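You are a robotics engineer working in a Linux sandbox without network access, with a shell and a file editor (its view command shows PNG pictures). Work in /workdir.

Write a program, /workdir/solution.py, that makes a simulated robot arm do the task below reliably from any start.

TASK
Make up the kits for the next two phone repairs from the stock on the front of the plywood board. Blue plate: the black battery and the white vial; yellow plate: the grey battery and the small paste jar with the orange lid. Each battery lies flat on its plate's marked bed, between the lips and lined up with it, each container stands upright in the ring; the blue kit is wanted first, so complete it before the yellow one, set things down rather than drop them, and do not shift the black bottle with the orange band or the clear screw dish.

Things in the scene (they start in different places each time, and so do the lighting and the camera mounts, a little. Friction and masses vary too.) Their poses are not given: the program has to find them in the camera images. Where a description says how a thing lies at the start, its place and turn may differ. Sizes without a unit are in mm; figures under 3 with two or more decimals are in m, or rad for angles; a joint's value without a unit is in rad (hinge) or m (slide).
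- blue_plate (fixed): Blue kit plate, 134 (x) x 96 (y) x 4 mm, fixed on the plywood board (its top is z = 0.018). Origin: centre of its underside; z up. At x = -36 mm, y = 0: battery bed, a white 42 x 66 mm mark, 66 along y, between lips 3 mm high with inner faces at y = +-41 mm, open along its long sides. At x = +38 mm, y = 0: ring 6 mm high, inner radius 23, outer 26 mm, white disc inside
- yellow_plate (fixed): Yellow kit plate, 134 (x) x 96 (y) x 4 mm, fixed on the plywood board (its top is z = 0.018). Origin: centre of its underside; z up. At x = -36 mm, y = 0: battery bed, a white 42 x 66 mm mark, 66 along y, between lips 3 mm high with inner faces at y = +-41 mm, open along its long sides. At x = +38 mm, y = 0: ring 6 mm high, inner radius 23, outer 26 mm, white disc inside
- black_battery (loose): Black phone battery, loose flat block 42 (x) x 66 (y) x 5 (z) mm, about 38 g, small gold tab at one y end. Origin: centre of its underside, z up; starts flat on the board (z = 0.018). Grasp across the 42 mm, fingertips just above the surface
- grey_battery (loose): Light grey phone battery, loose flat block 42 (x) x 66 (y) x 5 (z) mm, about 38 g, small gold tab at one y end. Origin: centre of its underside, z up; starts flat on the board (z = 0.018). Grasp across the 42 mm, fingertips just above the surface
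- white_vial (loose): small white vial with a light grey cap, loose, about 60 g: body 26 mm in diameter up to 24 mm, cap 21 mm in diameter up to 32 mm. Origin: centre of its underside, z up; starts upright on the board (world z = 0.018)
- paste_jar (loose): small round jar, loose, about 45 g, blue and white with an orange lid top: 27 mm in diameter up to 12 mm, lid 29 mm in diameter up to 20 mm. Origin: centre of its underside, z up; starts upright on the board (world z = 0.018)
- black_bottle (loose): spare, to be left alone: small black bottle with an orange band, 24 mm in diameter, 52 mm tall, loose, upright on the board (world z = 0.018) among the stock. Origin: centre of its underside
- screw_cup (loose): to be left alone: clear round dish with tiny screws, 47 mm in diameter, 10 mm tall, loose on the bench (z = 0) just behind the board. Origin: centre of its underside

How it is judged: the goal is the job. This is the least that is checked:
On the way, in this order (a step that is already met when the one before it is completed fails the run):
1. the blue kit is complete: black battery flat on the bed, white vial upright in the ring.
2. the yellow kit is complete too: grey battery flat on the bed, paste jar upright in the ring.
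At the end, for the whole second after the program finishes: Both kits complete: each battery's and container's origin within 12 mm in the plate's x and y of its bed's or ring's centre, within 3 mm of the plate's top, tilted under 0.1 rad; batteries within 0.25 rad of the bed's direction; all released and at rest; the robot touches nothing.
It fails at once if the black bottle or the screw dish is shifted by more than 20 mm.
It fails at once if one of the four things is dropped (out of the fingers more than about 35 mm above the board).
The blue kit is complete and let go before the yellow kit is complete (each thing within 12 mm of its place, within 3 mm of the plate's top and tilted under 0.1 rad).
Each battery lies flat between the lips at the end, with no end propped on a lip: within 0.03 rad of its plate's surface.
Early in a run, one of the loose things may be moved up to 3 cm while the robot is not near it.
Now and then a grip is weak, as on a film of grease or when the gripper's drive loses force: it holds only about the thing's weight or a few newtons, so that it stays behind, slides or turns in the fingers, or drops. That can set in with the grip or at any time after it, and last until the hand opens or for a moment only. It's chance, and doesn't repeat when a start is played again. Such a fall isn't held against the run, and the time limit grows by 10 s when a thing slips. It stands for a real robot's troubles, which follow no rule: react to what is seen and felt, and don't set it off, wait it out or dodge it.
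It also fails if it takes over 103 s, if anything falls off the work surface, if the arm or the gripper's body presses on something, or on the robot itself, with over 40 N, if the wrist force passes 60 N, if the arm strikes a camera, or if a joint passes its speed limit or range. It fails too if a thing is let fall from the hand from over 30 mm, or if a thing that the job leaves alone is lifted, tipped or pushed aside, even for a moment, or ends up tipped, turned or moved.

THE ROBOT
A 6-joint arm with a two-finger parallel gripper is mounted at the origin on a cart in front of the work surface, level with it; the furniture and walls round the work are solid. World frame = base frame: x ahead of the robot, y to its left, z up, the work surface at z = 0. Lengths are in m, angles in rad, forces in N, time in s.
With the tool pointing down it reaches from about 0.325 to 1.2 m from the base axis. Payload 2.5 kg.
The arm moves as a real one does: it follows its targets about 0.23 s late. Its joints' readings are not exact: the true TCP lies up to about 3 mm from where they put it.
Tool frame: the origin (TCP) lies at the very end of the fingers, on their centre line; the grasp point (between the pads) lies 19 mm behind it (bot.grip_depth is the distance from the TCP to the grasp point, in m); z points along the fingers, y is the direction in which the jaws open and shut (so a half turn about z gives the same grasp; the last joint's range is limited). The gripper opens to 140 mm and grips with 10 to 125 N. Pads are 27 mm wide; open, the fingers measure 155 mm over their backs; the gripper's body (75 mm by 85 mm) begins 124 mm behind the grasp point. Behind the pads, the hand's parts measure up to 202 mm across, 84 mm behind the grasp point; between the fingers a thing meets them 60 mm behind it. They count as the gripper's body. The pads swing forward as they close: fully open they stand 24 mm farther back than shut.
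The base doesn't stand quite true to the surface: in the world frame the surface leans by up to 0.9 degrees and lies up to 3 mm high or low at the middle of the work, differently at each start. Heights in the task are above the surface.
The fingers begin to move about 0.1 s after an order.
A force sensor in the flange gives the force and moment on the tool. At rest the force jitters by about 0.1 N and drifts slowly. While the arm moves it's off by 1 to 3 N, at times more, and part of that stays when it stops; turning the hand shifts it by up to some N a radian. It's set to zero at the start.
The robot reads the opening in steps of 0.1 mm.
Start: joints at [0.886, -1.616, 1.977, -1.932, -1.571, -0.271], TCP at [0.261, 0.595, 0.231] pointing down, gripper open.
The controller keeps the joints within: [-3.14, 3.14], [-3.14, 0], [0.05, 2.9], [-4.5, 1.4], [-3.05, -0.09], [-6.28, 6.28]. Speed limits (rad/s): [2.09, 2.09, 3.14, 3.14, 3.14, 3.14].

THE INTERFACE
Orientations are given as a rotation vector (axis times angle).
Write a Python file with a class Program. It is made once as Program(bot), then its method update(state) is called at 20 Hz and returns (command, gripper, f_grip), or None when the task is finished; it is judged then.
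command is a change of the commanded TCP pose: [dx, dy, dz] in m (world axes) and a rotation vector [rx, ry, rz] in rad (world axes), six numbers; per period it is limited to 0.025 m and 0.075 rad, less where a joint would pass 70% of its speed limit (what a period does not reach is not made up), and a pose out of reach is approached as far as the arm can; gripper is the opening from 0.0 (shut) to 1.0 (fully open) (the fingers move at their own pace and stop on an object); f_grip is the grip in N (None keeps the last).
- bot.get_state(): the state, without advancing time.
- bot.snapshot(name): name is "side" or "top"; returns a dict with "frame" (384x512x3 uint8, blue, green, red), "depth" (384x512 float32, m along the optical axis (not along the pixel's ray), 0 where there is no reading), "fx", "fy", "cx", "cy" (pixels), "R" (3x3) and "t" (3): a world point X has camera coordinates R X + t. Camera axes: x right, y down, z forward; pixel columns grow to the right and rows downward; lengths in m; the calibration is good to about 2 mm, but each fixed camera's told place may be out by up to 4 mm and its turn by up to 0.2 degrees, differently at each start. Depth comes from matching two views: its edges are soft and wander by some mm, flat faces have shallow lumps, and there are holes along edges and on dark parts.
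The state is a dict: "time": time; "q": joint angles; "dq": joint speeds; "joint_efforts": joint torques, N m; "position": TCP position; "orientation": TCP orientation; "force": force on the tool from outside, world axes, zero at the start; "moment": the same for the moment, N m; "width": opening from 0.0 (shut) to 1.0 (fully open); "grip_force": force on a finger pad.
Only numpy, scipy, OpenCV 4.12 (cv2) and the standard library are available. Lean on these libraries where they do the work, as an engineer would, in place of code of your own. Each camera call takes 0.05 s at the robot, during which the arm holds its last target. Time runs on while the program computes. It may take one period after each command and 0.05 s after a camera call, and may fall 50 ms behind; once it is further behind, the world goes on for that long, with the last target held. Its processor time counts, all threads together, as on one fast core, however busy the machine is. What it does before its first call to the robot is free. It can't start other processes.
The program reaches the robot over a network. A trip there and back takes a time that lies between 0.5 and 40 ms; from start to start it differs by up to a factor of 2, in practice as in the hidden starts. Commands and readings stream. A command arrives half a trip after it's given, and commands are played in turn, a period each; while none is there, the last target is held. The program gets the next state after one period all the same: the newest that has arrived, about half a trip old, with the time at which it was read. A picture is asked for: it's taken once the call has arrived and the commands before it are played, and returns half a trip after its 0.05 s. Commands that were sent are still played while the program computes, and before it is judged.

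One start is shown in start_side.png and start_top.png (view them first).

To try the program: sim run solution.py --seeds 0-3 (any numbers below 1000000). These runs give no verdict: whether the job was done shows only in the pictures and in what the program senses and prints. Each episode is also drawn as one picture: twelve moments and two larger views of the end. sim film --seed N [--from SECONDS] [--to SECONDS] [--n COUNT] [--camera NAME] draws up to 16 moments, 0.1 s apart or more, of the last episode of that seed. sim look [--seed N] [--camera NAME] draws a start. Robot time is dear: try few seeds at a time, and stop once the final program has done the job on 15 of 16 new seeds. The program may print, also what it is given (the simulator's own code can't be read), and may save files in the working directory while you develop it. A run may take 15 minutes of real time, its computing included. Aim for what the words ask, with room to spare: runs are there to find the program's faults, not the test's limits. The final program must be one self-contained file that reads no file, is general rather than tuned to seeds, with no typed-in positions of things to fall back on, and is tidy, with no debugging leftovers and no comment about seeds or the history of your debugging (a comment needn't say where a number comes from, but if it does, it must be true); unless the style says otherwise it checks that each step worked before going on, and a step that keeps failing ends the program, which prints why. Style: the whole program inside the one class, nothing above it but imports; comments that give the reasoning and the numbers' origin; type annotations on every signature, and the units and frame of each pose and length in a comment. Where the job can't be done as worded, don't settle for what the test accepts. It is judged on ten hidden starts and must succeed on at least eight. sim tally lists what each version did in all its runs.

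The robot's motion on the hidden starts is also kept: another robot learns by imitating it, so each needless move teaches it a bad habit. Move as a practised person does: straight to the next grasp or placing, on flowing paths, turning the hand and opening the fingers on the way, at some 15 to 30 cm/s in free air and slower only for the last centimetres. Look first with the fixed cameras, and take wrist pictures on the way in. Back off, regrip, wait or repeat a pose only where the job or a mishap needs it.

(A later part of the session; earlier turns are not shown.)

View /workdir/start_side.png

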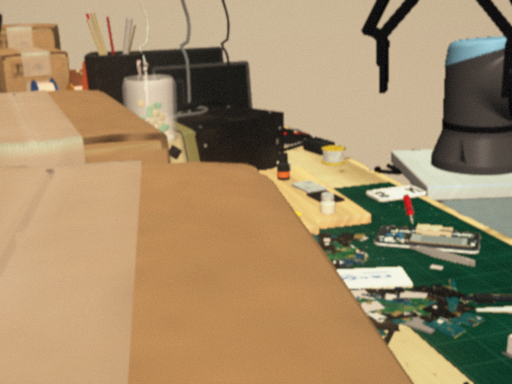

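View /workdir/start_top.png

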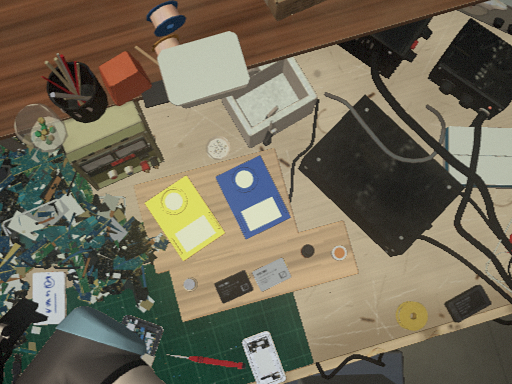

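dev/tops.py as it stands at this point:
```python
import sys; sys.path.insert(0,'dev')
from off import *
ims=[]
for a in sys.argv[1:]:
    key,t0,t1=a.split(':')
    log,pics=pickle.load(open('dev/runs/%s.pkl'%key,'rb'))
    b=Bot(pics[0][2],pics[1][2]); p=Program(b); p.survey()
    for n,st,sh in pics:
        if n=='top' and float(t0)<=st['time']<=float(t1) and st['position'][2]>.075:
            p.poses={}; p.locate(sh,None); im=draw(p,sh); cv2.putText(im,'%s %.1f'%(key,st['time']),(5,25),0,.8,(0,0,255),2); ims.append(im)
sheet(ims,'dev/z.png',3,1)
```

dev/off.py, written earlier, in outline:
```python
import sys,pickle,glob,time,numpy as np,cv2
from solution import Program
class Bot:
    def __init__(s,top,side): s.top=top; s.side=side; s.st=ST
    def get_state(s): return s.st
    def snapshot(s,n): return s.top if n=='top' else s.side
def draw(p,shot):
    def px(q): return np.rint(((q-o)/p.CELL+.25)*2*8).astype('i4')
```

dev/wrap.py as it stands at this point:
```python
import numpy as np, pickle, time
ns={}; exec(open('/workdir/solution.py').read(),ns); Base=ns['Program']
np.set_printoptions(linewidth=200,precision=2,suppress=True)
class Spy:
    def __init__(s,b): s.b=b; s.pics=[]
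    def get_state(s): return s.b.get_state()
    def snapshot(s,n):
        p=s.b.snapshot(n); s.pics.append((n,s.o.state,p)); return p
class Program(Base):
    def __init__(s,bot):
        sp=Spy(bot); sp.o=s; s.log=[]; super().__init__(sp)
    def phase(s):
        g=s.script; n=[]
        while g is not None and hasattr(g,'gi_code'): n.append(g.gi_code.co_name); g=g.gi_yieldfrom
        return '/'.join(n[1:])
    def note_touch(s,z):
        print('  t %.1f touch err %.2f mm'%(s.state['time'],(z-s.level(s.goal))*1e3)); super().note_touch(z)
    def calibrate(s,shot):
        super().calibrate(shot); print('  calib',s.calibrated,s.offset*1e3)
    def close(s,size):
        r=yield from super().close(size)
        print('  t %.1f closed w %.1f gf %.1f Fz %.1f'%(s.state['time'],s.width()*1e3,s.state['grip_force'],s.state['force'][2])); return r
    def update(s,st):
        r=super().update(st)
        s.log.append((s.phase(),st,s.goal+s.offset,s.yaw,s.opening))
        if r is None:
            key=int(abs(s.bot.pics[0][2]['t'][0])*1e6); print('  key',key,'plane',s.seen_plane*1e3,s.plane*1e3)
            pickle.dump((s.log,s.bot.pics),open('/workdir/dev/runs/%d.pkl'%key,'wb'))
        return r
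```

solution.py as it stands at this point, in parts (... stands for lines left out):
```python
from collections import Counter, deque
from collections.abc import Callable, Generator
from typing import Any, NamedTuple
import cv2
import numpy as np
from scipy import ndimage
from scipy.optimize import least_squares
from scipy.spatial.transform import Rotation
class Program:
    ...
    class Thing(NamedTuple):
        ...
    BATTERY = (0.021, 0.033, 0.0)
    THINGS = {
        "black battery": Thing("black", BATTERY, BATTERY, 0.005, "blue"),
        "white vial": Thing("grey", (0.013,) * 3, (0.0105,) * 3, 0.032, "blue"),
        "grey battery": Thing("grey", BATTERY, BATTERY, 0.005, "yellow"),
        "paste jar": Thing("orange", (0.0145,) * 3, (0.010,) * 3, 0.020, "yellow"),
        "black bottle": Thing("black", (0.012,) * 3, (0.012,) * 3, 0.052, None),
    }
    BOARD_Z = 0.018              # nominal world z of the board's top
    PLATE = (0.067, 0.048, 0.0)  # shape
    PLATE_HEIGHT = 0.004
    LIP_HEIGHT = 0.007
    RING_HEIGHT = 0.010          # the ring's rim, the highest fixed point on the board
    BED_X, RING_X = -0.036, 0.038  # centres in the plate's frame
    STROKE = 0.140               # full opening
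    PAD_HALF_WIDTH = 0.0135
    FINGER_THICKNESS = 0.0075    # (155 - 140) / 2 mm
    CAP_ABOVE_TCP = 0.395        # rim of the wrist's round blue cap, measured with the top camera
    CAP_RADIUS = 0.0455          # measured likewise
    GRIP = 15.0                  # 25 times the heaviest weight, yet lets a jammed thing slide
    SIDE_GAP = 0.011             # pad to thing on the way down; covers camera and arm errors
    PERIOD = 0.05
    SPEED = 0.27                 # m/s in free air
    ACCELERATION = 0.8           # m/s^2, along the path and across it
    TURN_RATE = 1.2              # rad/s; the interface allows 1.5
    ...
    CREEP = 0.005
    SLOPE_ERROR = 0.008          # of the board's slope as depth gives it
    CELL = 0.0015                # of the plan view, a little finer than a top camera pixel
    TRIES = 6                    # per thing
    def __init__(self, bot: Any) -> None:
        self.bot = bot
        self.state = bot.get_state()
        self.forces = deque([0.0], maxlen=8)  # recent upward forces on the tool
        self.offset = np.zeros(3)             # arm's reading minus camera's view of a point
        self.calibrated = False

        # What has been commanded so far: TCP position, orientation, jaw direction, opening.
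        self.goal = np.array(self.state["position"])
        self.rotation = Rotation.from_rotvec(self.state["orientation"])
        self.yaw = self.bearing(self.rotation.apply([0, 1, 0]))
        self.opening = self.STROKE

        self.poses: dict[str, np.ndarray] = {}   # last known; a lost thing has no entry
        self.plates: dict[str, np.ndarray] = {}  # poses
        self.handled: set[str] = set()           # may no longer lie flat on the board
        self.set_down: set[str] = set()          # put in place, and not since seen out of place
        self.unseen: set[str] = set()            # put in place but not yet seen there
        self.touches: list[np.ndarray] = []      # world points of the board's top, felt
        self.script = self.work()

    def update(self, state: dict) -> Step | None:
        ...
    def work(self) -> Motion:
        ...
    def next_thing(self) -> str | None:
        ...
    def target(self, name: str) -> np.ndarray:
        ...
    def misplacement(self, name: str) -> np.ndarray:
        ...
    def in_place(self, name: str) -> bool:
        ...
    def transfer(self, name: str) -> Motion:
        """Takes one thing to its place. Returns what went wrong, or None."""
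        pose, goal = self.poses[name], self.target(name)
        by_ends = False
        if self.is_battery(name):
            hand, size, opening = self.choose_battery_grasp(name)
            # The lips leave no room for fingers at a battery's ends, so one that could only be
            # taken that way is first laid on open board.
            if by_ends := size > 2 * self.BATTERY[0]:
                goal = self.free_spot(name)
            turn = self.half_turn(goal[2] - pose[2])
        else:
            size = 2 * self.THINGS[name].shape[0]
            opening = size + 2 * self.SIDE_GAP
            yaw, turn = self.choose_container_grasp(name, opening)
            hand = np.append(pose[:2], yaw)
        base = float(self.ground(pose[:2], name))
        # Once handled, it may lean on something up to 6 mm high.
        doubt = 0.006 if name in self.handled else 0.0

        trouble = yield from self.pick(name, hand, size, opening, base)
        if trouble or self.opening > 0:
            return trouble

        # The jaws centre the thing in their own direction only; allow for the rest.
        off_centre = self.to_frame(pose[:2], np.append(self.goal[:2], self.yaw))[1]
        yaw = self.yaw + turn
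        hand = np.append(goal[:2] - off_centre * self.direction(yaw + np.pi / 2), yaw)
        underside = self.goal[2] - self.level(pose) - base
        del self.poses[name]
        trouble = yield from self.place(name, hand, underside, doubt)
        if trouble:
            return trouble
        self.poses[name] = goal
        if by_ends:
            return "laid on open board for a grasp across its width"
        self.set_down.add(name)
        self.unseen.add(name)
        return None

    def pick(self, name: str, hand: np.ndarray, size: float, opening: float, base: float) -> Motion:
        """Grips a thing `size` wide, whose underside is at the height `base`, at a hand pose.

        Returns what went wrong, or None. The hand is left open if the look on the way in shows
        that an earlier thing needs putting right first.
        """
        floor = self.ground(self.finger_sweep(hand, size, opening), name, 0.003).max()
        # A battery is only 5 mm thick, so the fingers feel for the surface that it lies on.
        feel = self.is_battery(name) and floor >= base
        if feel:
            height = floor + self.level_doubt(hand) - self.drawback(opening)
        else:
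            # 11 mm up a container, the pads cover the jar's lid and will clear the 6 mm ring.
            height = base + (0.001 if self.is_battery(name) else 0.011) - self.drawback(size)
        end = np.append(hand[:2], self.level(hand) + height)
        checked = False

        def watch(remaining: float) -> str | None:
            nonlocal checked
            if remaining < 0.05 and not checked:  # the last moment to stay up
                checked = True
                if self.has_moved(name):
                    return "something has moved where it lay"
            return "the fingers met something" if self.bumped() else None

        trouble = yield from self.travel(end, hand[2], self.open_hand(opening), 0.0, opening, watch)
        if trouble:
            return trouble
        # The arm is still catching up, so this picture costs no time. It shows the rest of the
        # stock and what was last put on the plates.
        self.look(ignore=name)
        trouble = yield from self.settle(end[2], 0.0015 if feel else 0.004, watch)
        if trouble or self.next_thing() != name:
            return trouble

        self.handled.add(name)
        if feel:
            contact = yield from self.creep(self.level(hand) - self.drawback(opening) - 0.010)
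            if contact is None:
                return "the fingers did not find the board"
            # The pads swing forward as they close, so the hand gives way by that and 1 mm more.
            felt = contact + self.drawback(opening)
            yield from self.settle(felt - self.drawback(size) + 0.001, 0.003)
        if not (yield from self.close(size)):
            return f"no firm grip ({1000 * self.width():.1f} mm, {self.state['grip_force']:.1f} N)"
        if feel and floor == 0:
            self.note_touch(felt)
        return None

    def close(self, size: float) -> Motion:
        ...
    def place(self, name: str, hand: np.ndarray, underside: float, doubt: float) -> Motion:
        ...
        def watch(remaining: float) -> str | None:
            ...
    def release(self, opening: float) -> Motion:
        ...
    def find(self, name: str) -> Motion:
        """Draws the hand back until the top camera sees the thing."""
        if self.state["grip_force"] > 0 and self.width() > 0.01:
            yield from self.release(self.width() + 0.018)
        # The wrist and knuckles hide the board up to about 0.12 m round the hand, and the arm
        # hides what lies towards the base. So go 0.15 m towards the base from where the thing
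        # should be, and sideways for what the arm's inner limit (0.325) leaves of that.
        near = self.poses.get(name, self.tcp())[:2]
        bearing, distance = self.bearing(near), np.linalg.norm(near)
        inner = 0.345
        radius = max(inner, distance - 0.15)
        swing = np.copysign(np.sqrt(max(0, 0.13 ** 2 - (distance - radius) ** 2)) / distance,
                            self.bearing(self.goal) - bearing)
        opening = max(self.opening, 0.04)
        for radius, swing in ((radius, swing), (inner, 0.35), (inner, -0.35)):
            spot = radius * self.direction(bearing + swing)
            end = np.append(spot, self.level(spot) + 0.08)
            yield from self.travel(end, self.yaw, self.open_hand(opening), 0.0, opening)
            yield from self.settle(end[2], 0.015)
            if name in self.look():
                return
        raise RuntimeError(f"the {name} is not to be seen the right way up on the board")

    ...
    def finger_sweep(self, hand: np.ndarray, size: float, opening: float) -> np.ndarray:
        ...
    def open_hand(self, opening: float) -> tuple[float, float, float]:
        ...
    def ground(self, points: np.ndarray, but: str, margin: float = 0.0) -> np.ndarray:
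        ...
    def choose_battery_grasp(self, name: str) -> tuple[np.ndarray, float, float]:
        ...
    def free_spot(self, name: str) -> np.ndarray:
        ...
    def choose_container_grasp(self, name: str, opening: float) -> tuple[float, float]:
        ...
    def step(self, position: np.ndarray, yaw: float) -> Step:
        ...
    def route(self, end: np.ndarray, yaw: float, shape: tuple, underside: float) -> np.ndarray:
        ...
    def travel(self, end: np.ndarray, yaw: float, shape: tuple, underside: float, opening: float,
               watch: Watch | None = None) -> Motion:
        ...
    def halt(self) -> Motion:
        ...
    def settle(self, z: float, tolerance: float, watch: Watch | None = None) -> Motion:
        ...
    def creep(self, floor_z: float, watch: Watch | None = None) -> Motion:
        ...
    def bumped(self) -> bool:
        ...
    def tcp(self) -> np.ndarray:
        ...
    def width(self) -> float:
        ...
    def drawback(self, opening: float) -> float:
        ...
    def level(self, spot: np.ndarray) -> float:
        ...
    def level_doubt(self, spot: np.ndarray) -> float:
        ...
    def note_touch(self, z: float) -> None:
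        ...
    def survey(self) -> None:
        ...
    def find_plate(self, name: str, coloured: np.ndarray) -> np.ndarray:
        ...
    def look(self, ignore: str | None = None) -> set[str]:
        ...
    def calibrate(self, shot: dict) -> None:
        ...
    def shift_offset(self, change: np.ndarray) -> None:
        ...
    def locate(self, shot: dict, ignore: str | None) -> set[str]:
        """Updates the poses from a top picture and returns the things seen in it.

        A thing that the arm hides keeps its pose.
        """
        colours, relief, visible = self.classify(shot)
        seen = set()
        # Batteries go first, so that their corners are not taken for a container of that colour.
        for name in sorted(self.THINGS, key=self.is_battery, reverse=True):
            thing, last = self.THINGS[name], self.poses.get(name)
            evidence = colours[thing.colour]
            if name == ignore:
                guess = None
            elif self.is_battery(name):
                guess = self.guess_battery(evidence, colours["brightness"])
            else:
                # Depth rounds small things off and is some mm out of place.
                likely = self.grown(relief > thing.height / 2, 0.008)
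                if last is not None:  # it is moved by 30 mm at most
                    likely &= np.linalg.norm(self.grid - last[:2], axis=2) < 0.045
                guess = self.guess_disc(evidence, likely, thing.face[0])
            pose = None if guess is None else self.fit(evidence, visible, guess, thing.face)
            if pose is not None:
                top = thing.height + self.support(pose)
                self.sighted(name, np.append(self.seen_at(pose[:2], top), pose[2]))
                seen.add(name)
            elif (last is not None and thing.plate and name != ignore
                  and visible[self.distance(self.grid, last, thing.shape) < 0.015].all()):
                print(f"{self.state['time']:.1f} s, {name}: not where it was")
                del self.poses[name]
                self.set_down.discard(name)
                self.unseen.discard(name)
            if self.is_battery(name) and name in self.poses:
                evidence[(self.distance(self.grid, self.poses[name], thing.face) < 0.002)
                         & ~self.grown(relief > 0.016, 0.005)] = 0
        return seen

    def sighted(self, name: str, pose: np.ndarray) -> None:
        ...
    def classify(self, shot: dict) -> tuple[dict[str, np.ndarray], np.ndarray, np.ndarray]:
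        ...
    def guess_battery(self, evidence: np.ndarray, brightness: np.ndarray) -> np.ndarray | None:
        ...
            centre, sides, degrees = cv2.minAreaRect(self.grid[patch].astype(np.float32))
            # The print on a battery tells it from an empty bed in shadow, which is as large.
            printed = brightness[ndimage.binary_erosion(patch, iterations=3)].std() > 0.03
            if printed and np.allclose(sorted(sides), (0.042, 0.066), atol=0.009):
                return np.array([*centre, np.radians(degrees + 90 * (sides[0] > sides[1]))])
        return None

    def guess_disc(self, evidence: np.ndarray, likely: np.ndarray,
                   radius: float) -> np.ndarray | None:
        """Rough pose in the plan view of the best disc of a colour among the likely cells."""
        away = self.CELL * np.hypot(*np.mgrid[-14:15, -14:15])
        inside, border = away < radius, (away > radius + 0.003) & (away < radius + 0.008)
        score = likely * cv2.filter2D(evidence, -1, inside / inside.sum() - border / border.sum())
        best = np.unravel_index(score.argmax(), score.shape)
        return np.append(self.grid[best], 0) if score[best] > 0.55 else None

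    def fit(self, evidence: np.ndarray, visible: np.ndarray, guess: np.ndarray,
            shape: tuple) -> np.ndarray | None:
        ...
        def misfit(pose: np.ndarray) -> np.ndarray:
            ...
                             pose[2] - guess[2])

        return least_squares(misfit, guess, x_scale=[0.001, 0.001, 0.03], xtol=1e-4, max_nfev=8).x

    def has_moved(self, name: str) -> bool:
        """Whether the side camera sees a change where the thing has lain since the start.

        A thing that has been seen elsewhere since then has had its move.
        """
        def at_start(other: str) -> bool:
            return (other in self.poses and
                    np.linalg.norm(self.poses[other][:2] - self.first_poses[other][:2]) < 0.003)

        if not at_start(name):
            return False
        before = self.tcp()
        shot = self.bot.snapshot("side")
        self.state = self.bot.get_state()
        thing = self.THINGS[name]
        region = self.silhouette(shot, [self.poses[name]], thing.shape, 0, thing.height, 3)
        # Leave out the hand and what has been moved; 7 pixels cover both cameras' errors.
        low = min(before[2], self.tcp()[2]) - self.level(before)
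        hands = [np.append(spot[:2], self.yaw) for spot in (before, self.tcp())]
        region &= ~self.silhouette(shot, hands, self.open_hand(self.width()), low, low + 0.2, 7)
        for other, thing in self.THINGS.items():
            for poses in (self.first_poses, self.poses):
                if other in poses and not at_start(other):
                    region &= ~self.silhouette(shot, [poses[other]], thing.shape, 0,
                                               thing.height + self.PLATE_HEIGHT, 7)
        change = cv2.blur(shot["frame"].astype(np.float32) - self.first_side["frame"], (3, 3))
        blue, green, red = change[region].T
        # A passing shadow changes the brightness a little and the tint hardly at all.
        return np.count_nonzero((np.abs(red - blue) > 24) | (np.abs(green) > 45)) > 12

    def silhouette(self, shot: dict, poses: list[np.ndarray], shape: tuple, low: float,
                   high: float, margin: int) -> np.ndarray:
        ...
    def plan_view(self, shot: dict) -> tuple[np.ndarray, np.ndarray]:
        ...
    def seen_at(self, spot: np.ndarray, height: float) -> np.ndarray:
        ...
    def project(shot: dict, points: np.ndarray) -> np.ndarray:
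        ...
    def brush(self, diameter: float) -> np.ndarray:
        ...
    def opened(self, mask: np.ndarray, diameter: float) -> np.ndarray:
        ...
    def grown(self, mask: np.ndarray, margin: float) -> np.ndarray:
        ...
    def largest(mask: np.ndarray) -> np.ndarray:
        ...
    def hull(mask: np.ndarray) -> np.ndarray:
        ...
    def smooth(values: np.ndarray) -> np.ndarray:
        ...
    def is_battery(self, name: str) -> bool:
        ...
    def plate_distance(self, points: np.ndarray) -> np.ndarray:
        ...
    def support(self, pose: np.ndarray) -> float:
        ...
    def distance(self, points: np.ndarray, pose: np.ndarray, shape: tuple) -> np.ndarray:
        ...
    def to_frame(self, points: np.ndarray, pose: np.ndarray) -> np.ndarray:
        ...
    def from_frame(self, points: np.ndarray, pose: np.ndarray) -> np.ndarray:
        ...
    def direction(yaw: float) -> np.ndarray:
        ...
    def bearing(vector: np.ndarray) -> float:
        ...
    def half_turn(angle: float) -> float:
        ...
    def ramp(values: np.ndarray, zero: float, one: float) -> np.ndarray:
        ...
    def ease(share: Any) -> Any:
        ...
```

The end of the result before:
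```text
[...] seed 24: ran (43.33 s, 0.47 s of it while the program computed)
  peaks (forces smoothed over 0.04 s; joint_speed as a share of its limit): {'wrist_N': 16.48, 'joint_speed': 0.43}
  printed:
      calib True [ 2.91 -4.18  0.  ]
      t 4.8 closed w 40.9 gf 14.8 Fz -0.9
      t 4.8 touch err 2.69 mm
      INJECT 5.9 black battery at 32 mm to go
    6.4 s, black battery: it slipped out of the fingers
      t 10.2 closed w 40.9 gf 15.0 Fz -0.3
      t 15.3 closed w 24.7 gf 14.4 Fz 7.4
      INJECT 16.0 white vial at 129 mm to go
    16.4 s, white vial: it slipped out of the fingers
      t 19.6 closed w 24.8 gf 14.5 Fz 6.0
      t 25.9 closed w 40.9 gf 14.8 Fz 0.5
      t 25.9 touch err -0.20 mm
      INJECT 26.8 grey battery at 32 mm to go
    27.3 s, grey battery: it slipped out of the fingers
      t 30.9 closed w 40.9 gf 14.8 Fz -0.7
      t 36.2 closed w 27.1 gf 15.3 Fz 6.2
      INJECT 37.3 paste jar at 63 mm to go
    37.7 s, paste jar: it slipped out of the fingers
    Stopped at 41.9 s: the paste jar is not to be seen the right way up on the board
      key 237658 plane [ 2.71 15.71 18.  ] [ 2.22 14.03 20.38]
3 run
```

```bash
cd /workdir; python3 dev/tops.py 214643:18:23 191035:16:26 191035:50:70 237658:38:40; python3 - <<'E'
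import pickle,numpy as np
for k in('191035',):
    log,_=pickle.load(open('/workdir/dev/runs/%s.pkl'%k,'rb'))
    print(k,[(t,round(s['time'],1),s['force'].round().tolist(),(s['position']*1e3).round().tolist()) for t,s,*_ in log if np.linalg.norm(s['force'])>26][:12])
E
```

View /workdir/dev/z.png

```text
191035 [('transfer/pick/settle', 4.0, [-13.0, 3.0, 25.0], [391.0, 203.0, 18.0]), ('transfer/place/place/travel', 15.8, [-22.0, 2.0, 46.0], [553.0, 233.0, 62.0]), ('transfer/place/place/travel', 15.9, [-15.0, 6.0, 48.0], [557.0, 236.0, 64.0])]
```

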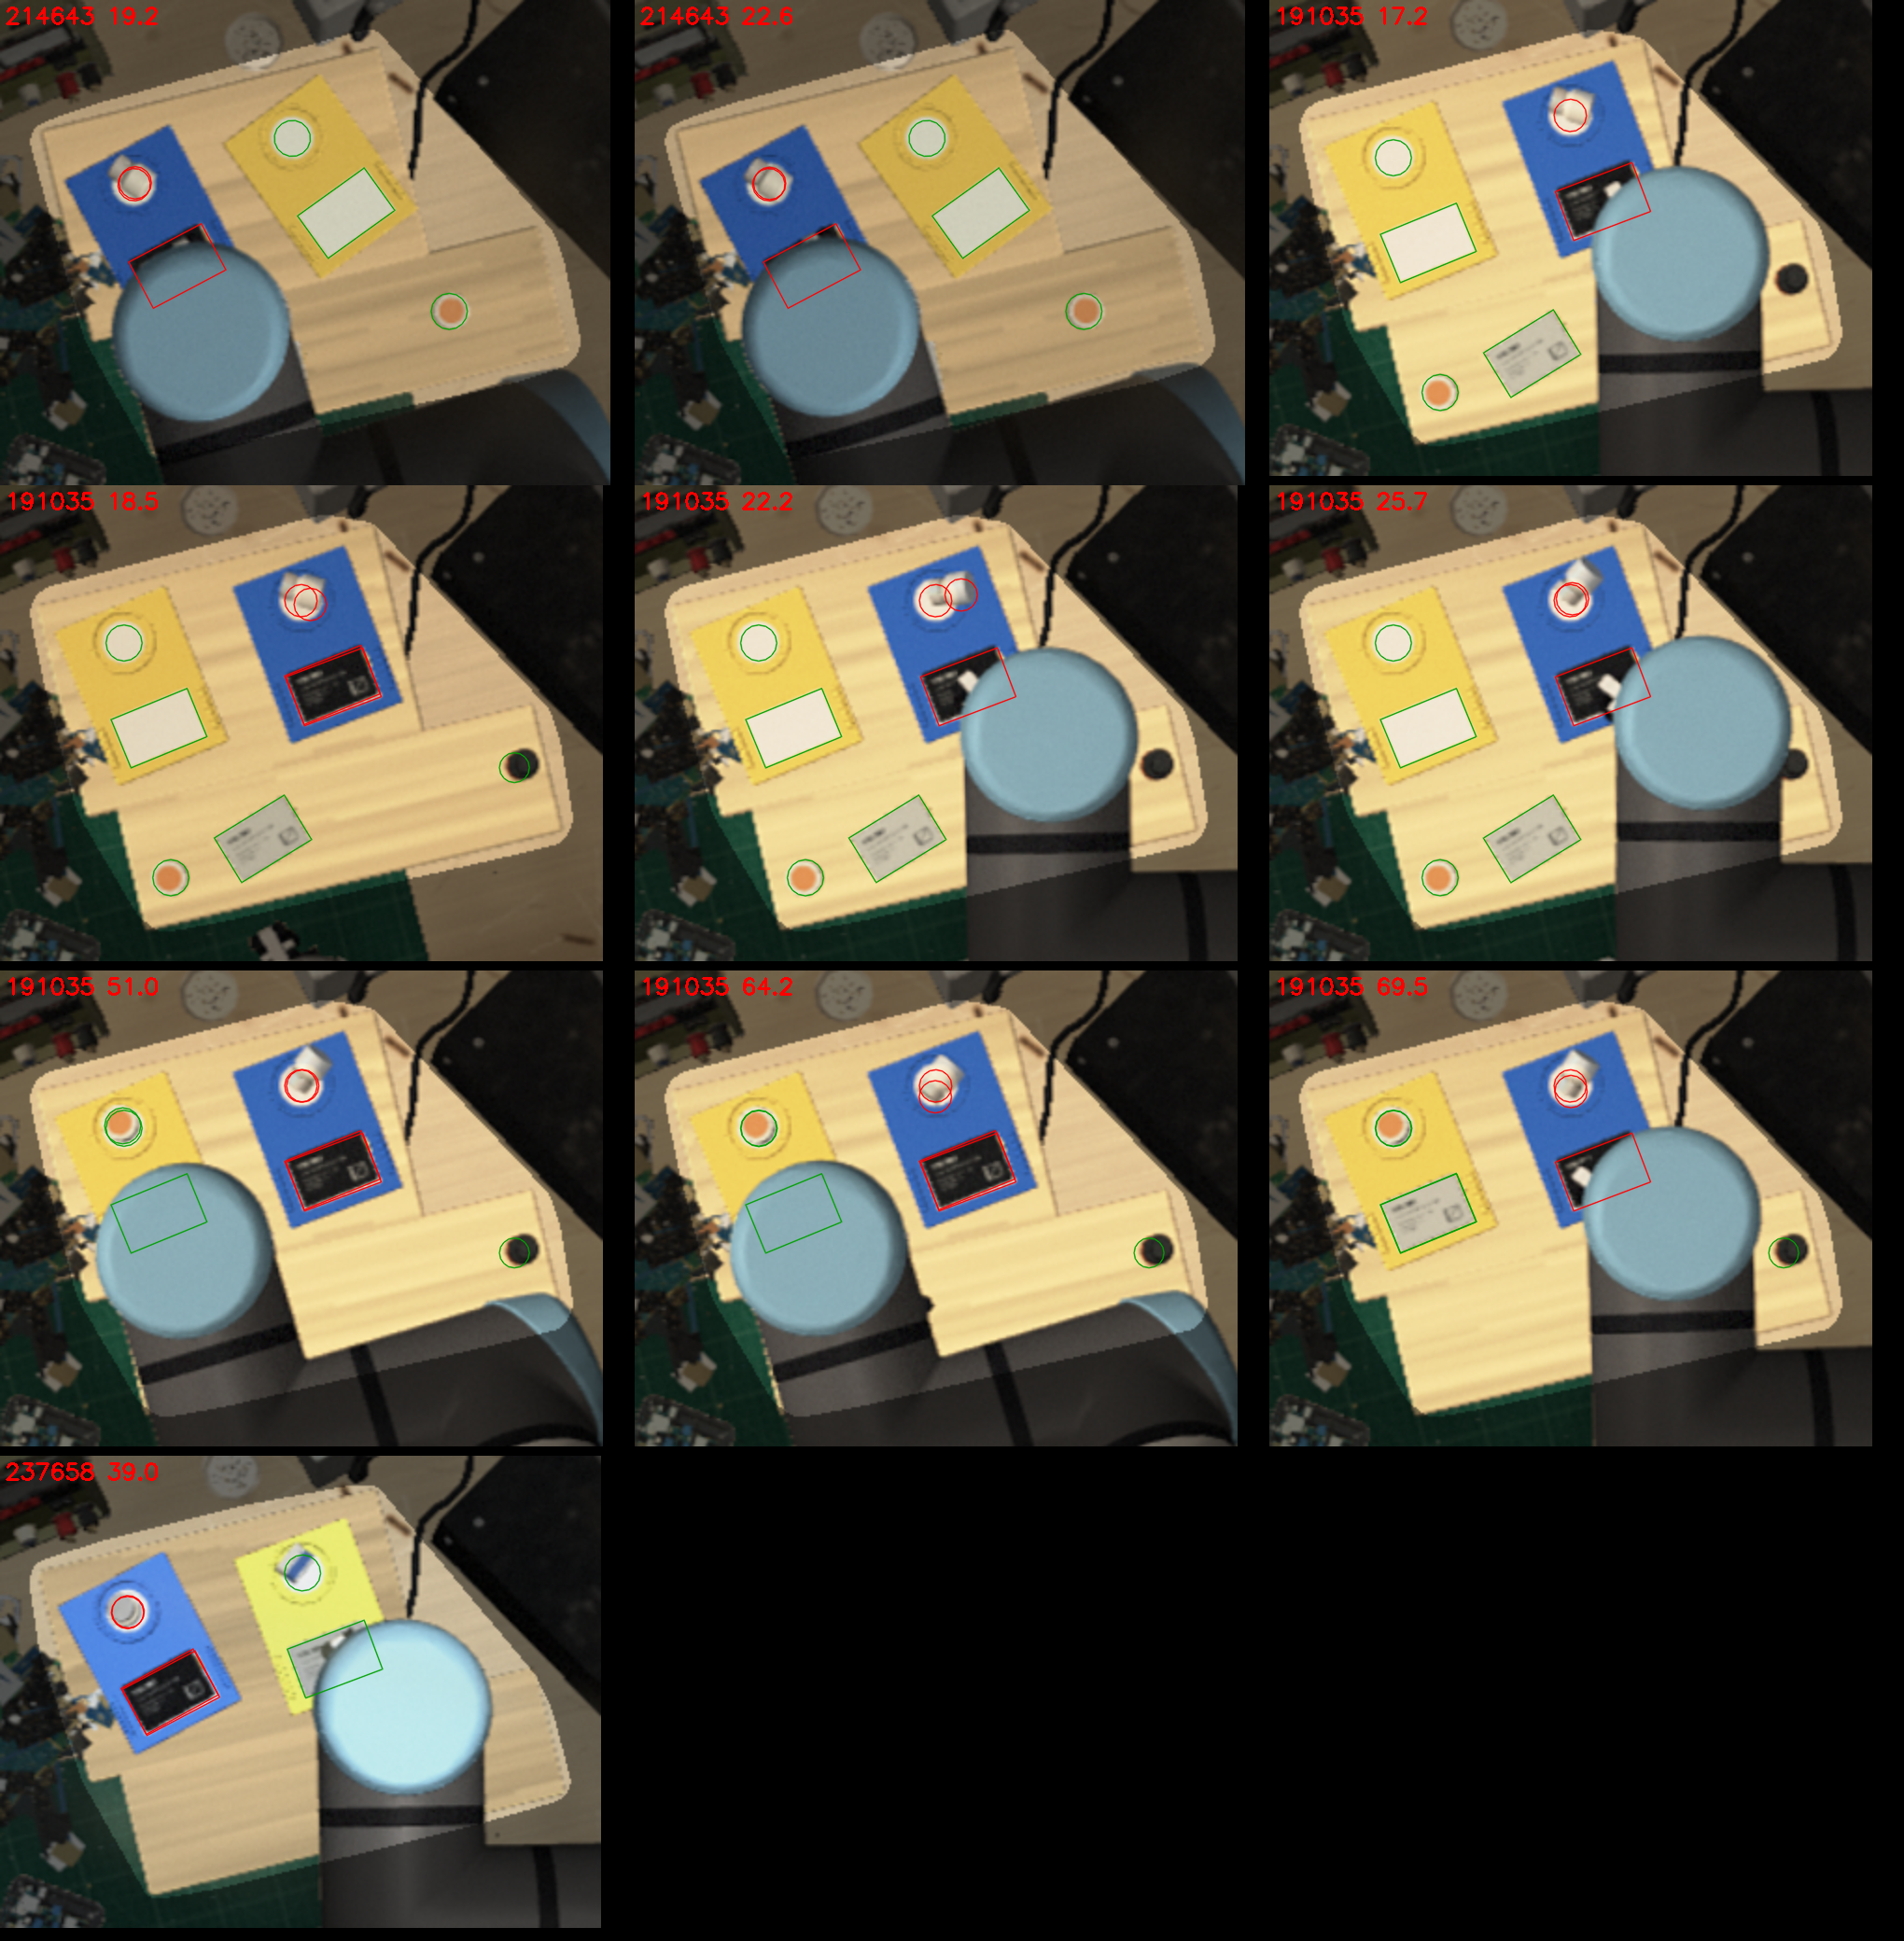

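```bash
cd /workdir; cat > dev/v11.py <<'E'
import sys,os; sys.path.insert(0,'dev')
from off import *
for f in sorted(glob.glob('dev/runs/*.pkl'))+sorted(glob.glob('dev/cap_*.pkl')):
    d=pickle.load(open(f,'rb'))
    pics=d[1] if 'runs' in f else [('top',{'time':0},d['top'][0]),('side',0,d['side'][0])]
    p=Program(Bot(pics[0][2],pics[1][2])); p.survey(); out=[]
    for n,st,sh in pics:
        if n!='top': continue
        p.poses={}; p.locate(sh,None)
        if 'white vial' not in p.poses: continue
        c,rel,vis=p.classify(sh); g=c['brightness'].astype('f8'); k=p.brush(.0135).astype('f8'); k/=k.sum()
        sd=np.sqrt(np.maximum(cv2.filter2D(g*g,-1,k)-cv2.filter2D(g,-1,k)**2,0))
        q=p.poses['white vial'][:2]; q=q-(p.eye[:2]-q)*.034/1.3
        m=(np.linalg.norm(p.grid-q,axis=2)<.004)&(cv2.filter2D(c['grey'],-1,k)>.8)
        out.append('%.0f:%.0f'%(st['time'],1000*sd[m].min(initial=.999)))
    print(os.path.basename(f),*out)
E
python3 dev/v11.py
```

```text
191035.pkl 0:8 18:58 22:87 26:75 33:71 35:75 37:70 41:66 42:76 48:73 51:72 52:46 64:88 69:62
203327.pkl 0:8 3:8 7:8 9:8
214643.pkl 0:10 3:9 8:11 9:8 19:33 23:89 26:99 29:100 33:107 36:82
218010.pkl 0:9 3:8 19:10 22:8 23:9 30:9 34:8 35:8 40:11
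227166.pkl 0:11 3:9 14:10 17:8 22:9
232186.pkl 0:8 3:8 13:8 18:10 23:9
232685.pkl 0:10 2:10 15:10 19:10 24:9 25:9 32:10
233542.pkl 0:8 15:8
236107.pkl 0:8 2:10 8:9 14:11 15:10 16:11 17:11
237658.pkl 0:7 3:9 18:9 24:9 28:7 30:7 36:8 39:8 40:8 42:8
239519.pkl 0:9 3:10 4:8 15:11 18:9 19:9 26:9 28:10 31:9 38:10 43:10
cap_0_227166.pkl 0:11
cap_1_232685.pkl 0:10
cap_2_236107.pkl 0:8
cap_3_239519.pkl 0:9
cap_4_233542.pkl 0:8
cap_5_232186.pkl 0:8
cap_i0_205691.pkl 0:8
cap_i0_217925.pkl 0:9
cap_i0_222763.pkl 0:10
cap_i0_229015.pkl 0:8
cap_i0_234585.pkl 0:6
cap_i0_237730.pkl 0:9
cap_i0_240523.pkl 0:9
cap_i0_241513.pkl 0:8
```

```bash
cd /workdir; python3 - <<'E'
s=open('solution.py').read()
def rep(a,b):
    global s
    assert s.count(a)==1,(a,s.count(a)); s=s.replace(a,b)
rep('''                guess = self.guess_disc(evidence, likely, thing.face[0])
''','''                if thing.plate:
                    likely &= self.flat_topped(evidence, colours["brightness"])
                guess = self.guess_disc(evidence, likely, thing.face[0])
''')
rep('''    def guess_disc(self''','''    def flat_topped(self, evidence: np.ndarray, brightness: np.ndarray) -> np.ndarray:
        """Cells near the middle of an evenly lit patch of a colour: an upright container's top.

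        Brightness was measured to vary by 0.01 over the vial's cap and by over 0.03 along its side.
        """
        window = self.brush(0.0135) / self.brush(0.0135).sum()
        filled, mean, square = (cv2.filter2D(values.astype(float), -1, window)
                                for values in (evidence, brightness, brightness ** 2))
        return self.grown((filled > 0.8) & (square - mean ** 2 < 0.021 ** 2), 0.004)

    def guess_disc(self''')
rep('''is not to be seen the right way up on the board")''','''is not to be seen on the board; it may have fallen over")''')
rep("0.0015 if feel else 0.004","0.0015 if feel else 0.0025")
rep("        if trouble or self.opening > 0:\n","        if trouble or self.next_thing() != name:\n")
rep('''        if not at_start(name):
            return False
''','''        if name in self.approached or not at_start(name):
            return False
        self.approached.add(name)
''')
rep('''        A thing that has been seen elsewhere since then has had its move.
''','''        Only a first approach needs this: a later one follows a fresh look from the top. And a
        thing that has been seen elsewhere has had its move.
''')
rep('''        self.handled: set[str] = set() ''','''        self.approached: set[str] = set()        # already checked with the side camera
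        self.handled: set[str] = set() ''')
open('solution.py','w').write(s)
E
python3 dev/v11.py | head -11; sim run dev/wrap.py --seeds 30-33 | grep -v drawn
```

```text
191035.pkl 0:8
203327.pkl 0:8 3:8 7:8 9:8
214643.pkl 0:10 3:9 8:11 9:8
218010.pkl 0:9 3:8 19:10 22:8 23:9 30:9 34:8 35:8 40:11
227166.pkl 0:11 3:9 14:10 17:8 22:9
232186.pkl 0:8 3:8 13:8 18:10 23:9
232685.pkl 0:10 2:10 15:10 19:10 24:9 25:9 32:10
233542.pkl 0:8 15:8
236107.pkl 0:8 2:10 8:9 14:11 15:10 16:11 17:11
237658.pkl 0:7 3:9 18:9 24:9 28:7 30:7 36:8 39:8 40:8 42:8
239519.pkl 0:9 3:10 4:8 15:11 18:9 19:9 26:9 28:10 31:9 38:10 43:10
seed 30: ran (25.49 s, 0.56 s of it while the program computed)
  peaks (forces smoothed over 0.04 s; joint_speed as a share of its limit): {'wrist_N': 16.39, 'joint_speed': 0.43}
  printed:
      calib True [4.28 2.52 0.  ]
      t 5.5 closed w 41.1 gf 14.7 Fz -1.2
      t 5.5 touch err -0.75 mm
      t 7.7 touch err 0.24 mm
      t 10.1 closed w 24.7 gf 14.4 Fz 5.7
      t 15.4 closed w 40.9 gf 14.8 Fz -1.0
      t 15.4 touch err -0.29 mm
      t 17.7 touch err 0.69 mm
      t 20.1 closed w 27.1 gf 15.3 Fz 4.7
      t 22.5 touch err 0.97 mm
    Both kits seen complete at 24.1 s. Off centre, in mm: black battery [ 1.5 -0.8], grey battery [-0.6 -0.2], paste jar [-0.3 -0.1], white vial [-2.1  0.3]
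      key 219426 plane [ 7.75 -9.85 18.  ] [13.43 -3.31 18.32]
seed 31: ran (23.54 s, 0.57 s of it while the program computed)
  peaks (forces smoothed over 0.04 s; joint_speed as a share of its limit): {'wrist_N': 13.34, 'joint_speed': 0.49}
  printed:
      calib True [-1.28 -1.96  0.  ]
      t 4.6 closed w 41.1 gf 14.6 Fz -0.5
      t 4.6 touch err 2.34 mm
      t 6.5 touch err 0.78 mm
      t 8.8 closed w 24.7 gf 14.4 Fz 5.8
      t 14.0 closed w 40.9 gf 14.9 Fz -1.2
      t 14.0 touch err -0.07 mm
      t 15.9 touch err 0.37 mm
      t 18.6 closed w 27.1 gf 15.3 Fz 4.4
      t 20.6 touch err 1.35 mm
    Both kits seen complete at 22.1 s. Off centre, in mm: black battery [2.1 1.4], grey battery [-0.2 -0.1], paste jar [ 0.5 -0.5], white vial [0.4 0.4]
      key 215681 plane [ 8.33  3.7  18.  ] [18.11  5.22 21.53]
seed 32: ran (4.38 s, 0.32 s of it while the program computed)
  peaks (forces smoothed over 0.04 s; joint_speed as a share of its limit): {'wrist_N': 2.78, 'joint_speed': 0.51}
  printed:
    1.8 s, black battery: something has moved where it lay
    Stopped at 2.9 s: there is no room to lay the black battery down for a better grasp
      key 223105 plane [ 1.93  4.36 18.  ] [ 1.93  4.36 18.  ]
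seed 33: ran (37.07 s, 0.92 s of it while the program computed)
  peaks (forces smoothed over 0.04 s; joint_speed as a share of its limit): {'wrist_N': 14.63, 'joint_speed': 0.42}
  printed:
    2.1 s, black battery: something has moved where it lay
      calib True [ 3.69 -0.31  0.  ]
      t 7.0 closed w 41.0 gf 14.8 Fz -2.1
      t 7.0 touch err -0.12 mm
      t 9.3 touch err 0.29 mm
      t 12.5 closed w 24.7 gf 14.4 Fz 5.3
      t 15.5 touch err 0.97 mm
      t 18.7 closed w 41.0 gf 14.8 Fz -1.5
      t 18.7 touch err 0.23 mm
      t 21.2 touch err -1.38 mm
      t 23.6 closed w 27.1 gf 15.3 Fz 4.5
    24.1 s, paste jar: it slipped out of the fingers
      t 27.1 closed w 27.1 gf 15.3 Fz 4.6
    27.6 s, paste jar: it slipped out of the fingers
      t 30.7 closed w 27.1 gf 15.3 Fz 4.6
    Both kits seen complete at 35.6 s. Off centre, in mm: black battery [3.  0.3], grey battery [-0.2 -0.1], paste jar [-0.1 -0.6], white vial [-1.6 -1.5]
      key 240341 plane [-9.03 -4.74 18.  ] [-10.34   2.98  18.09]
4 run
```

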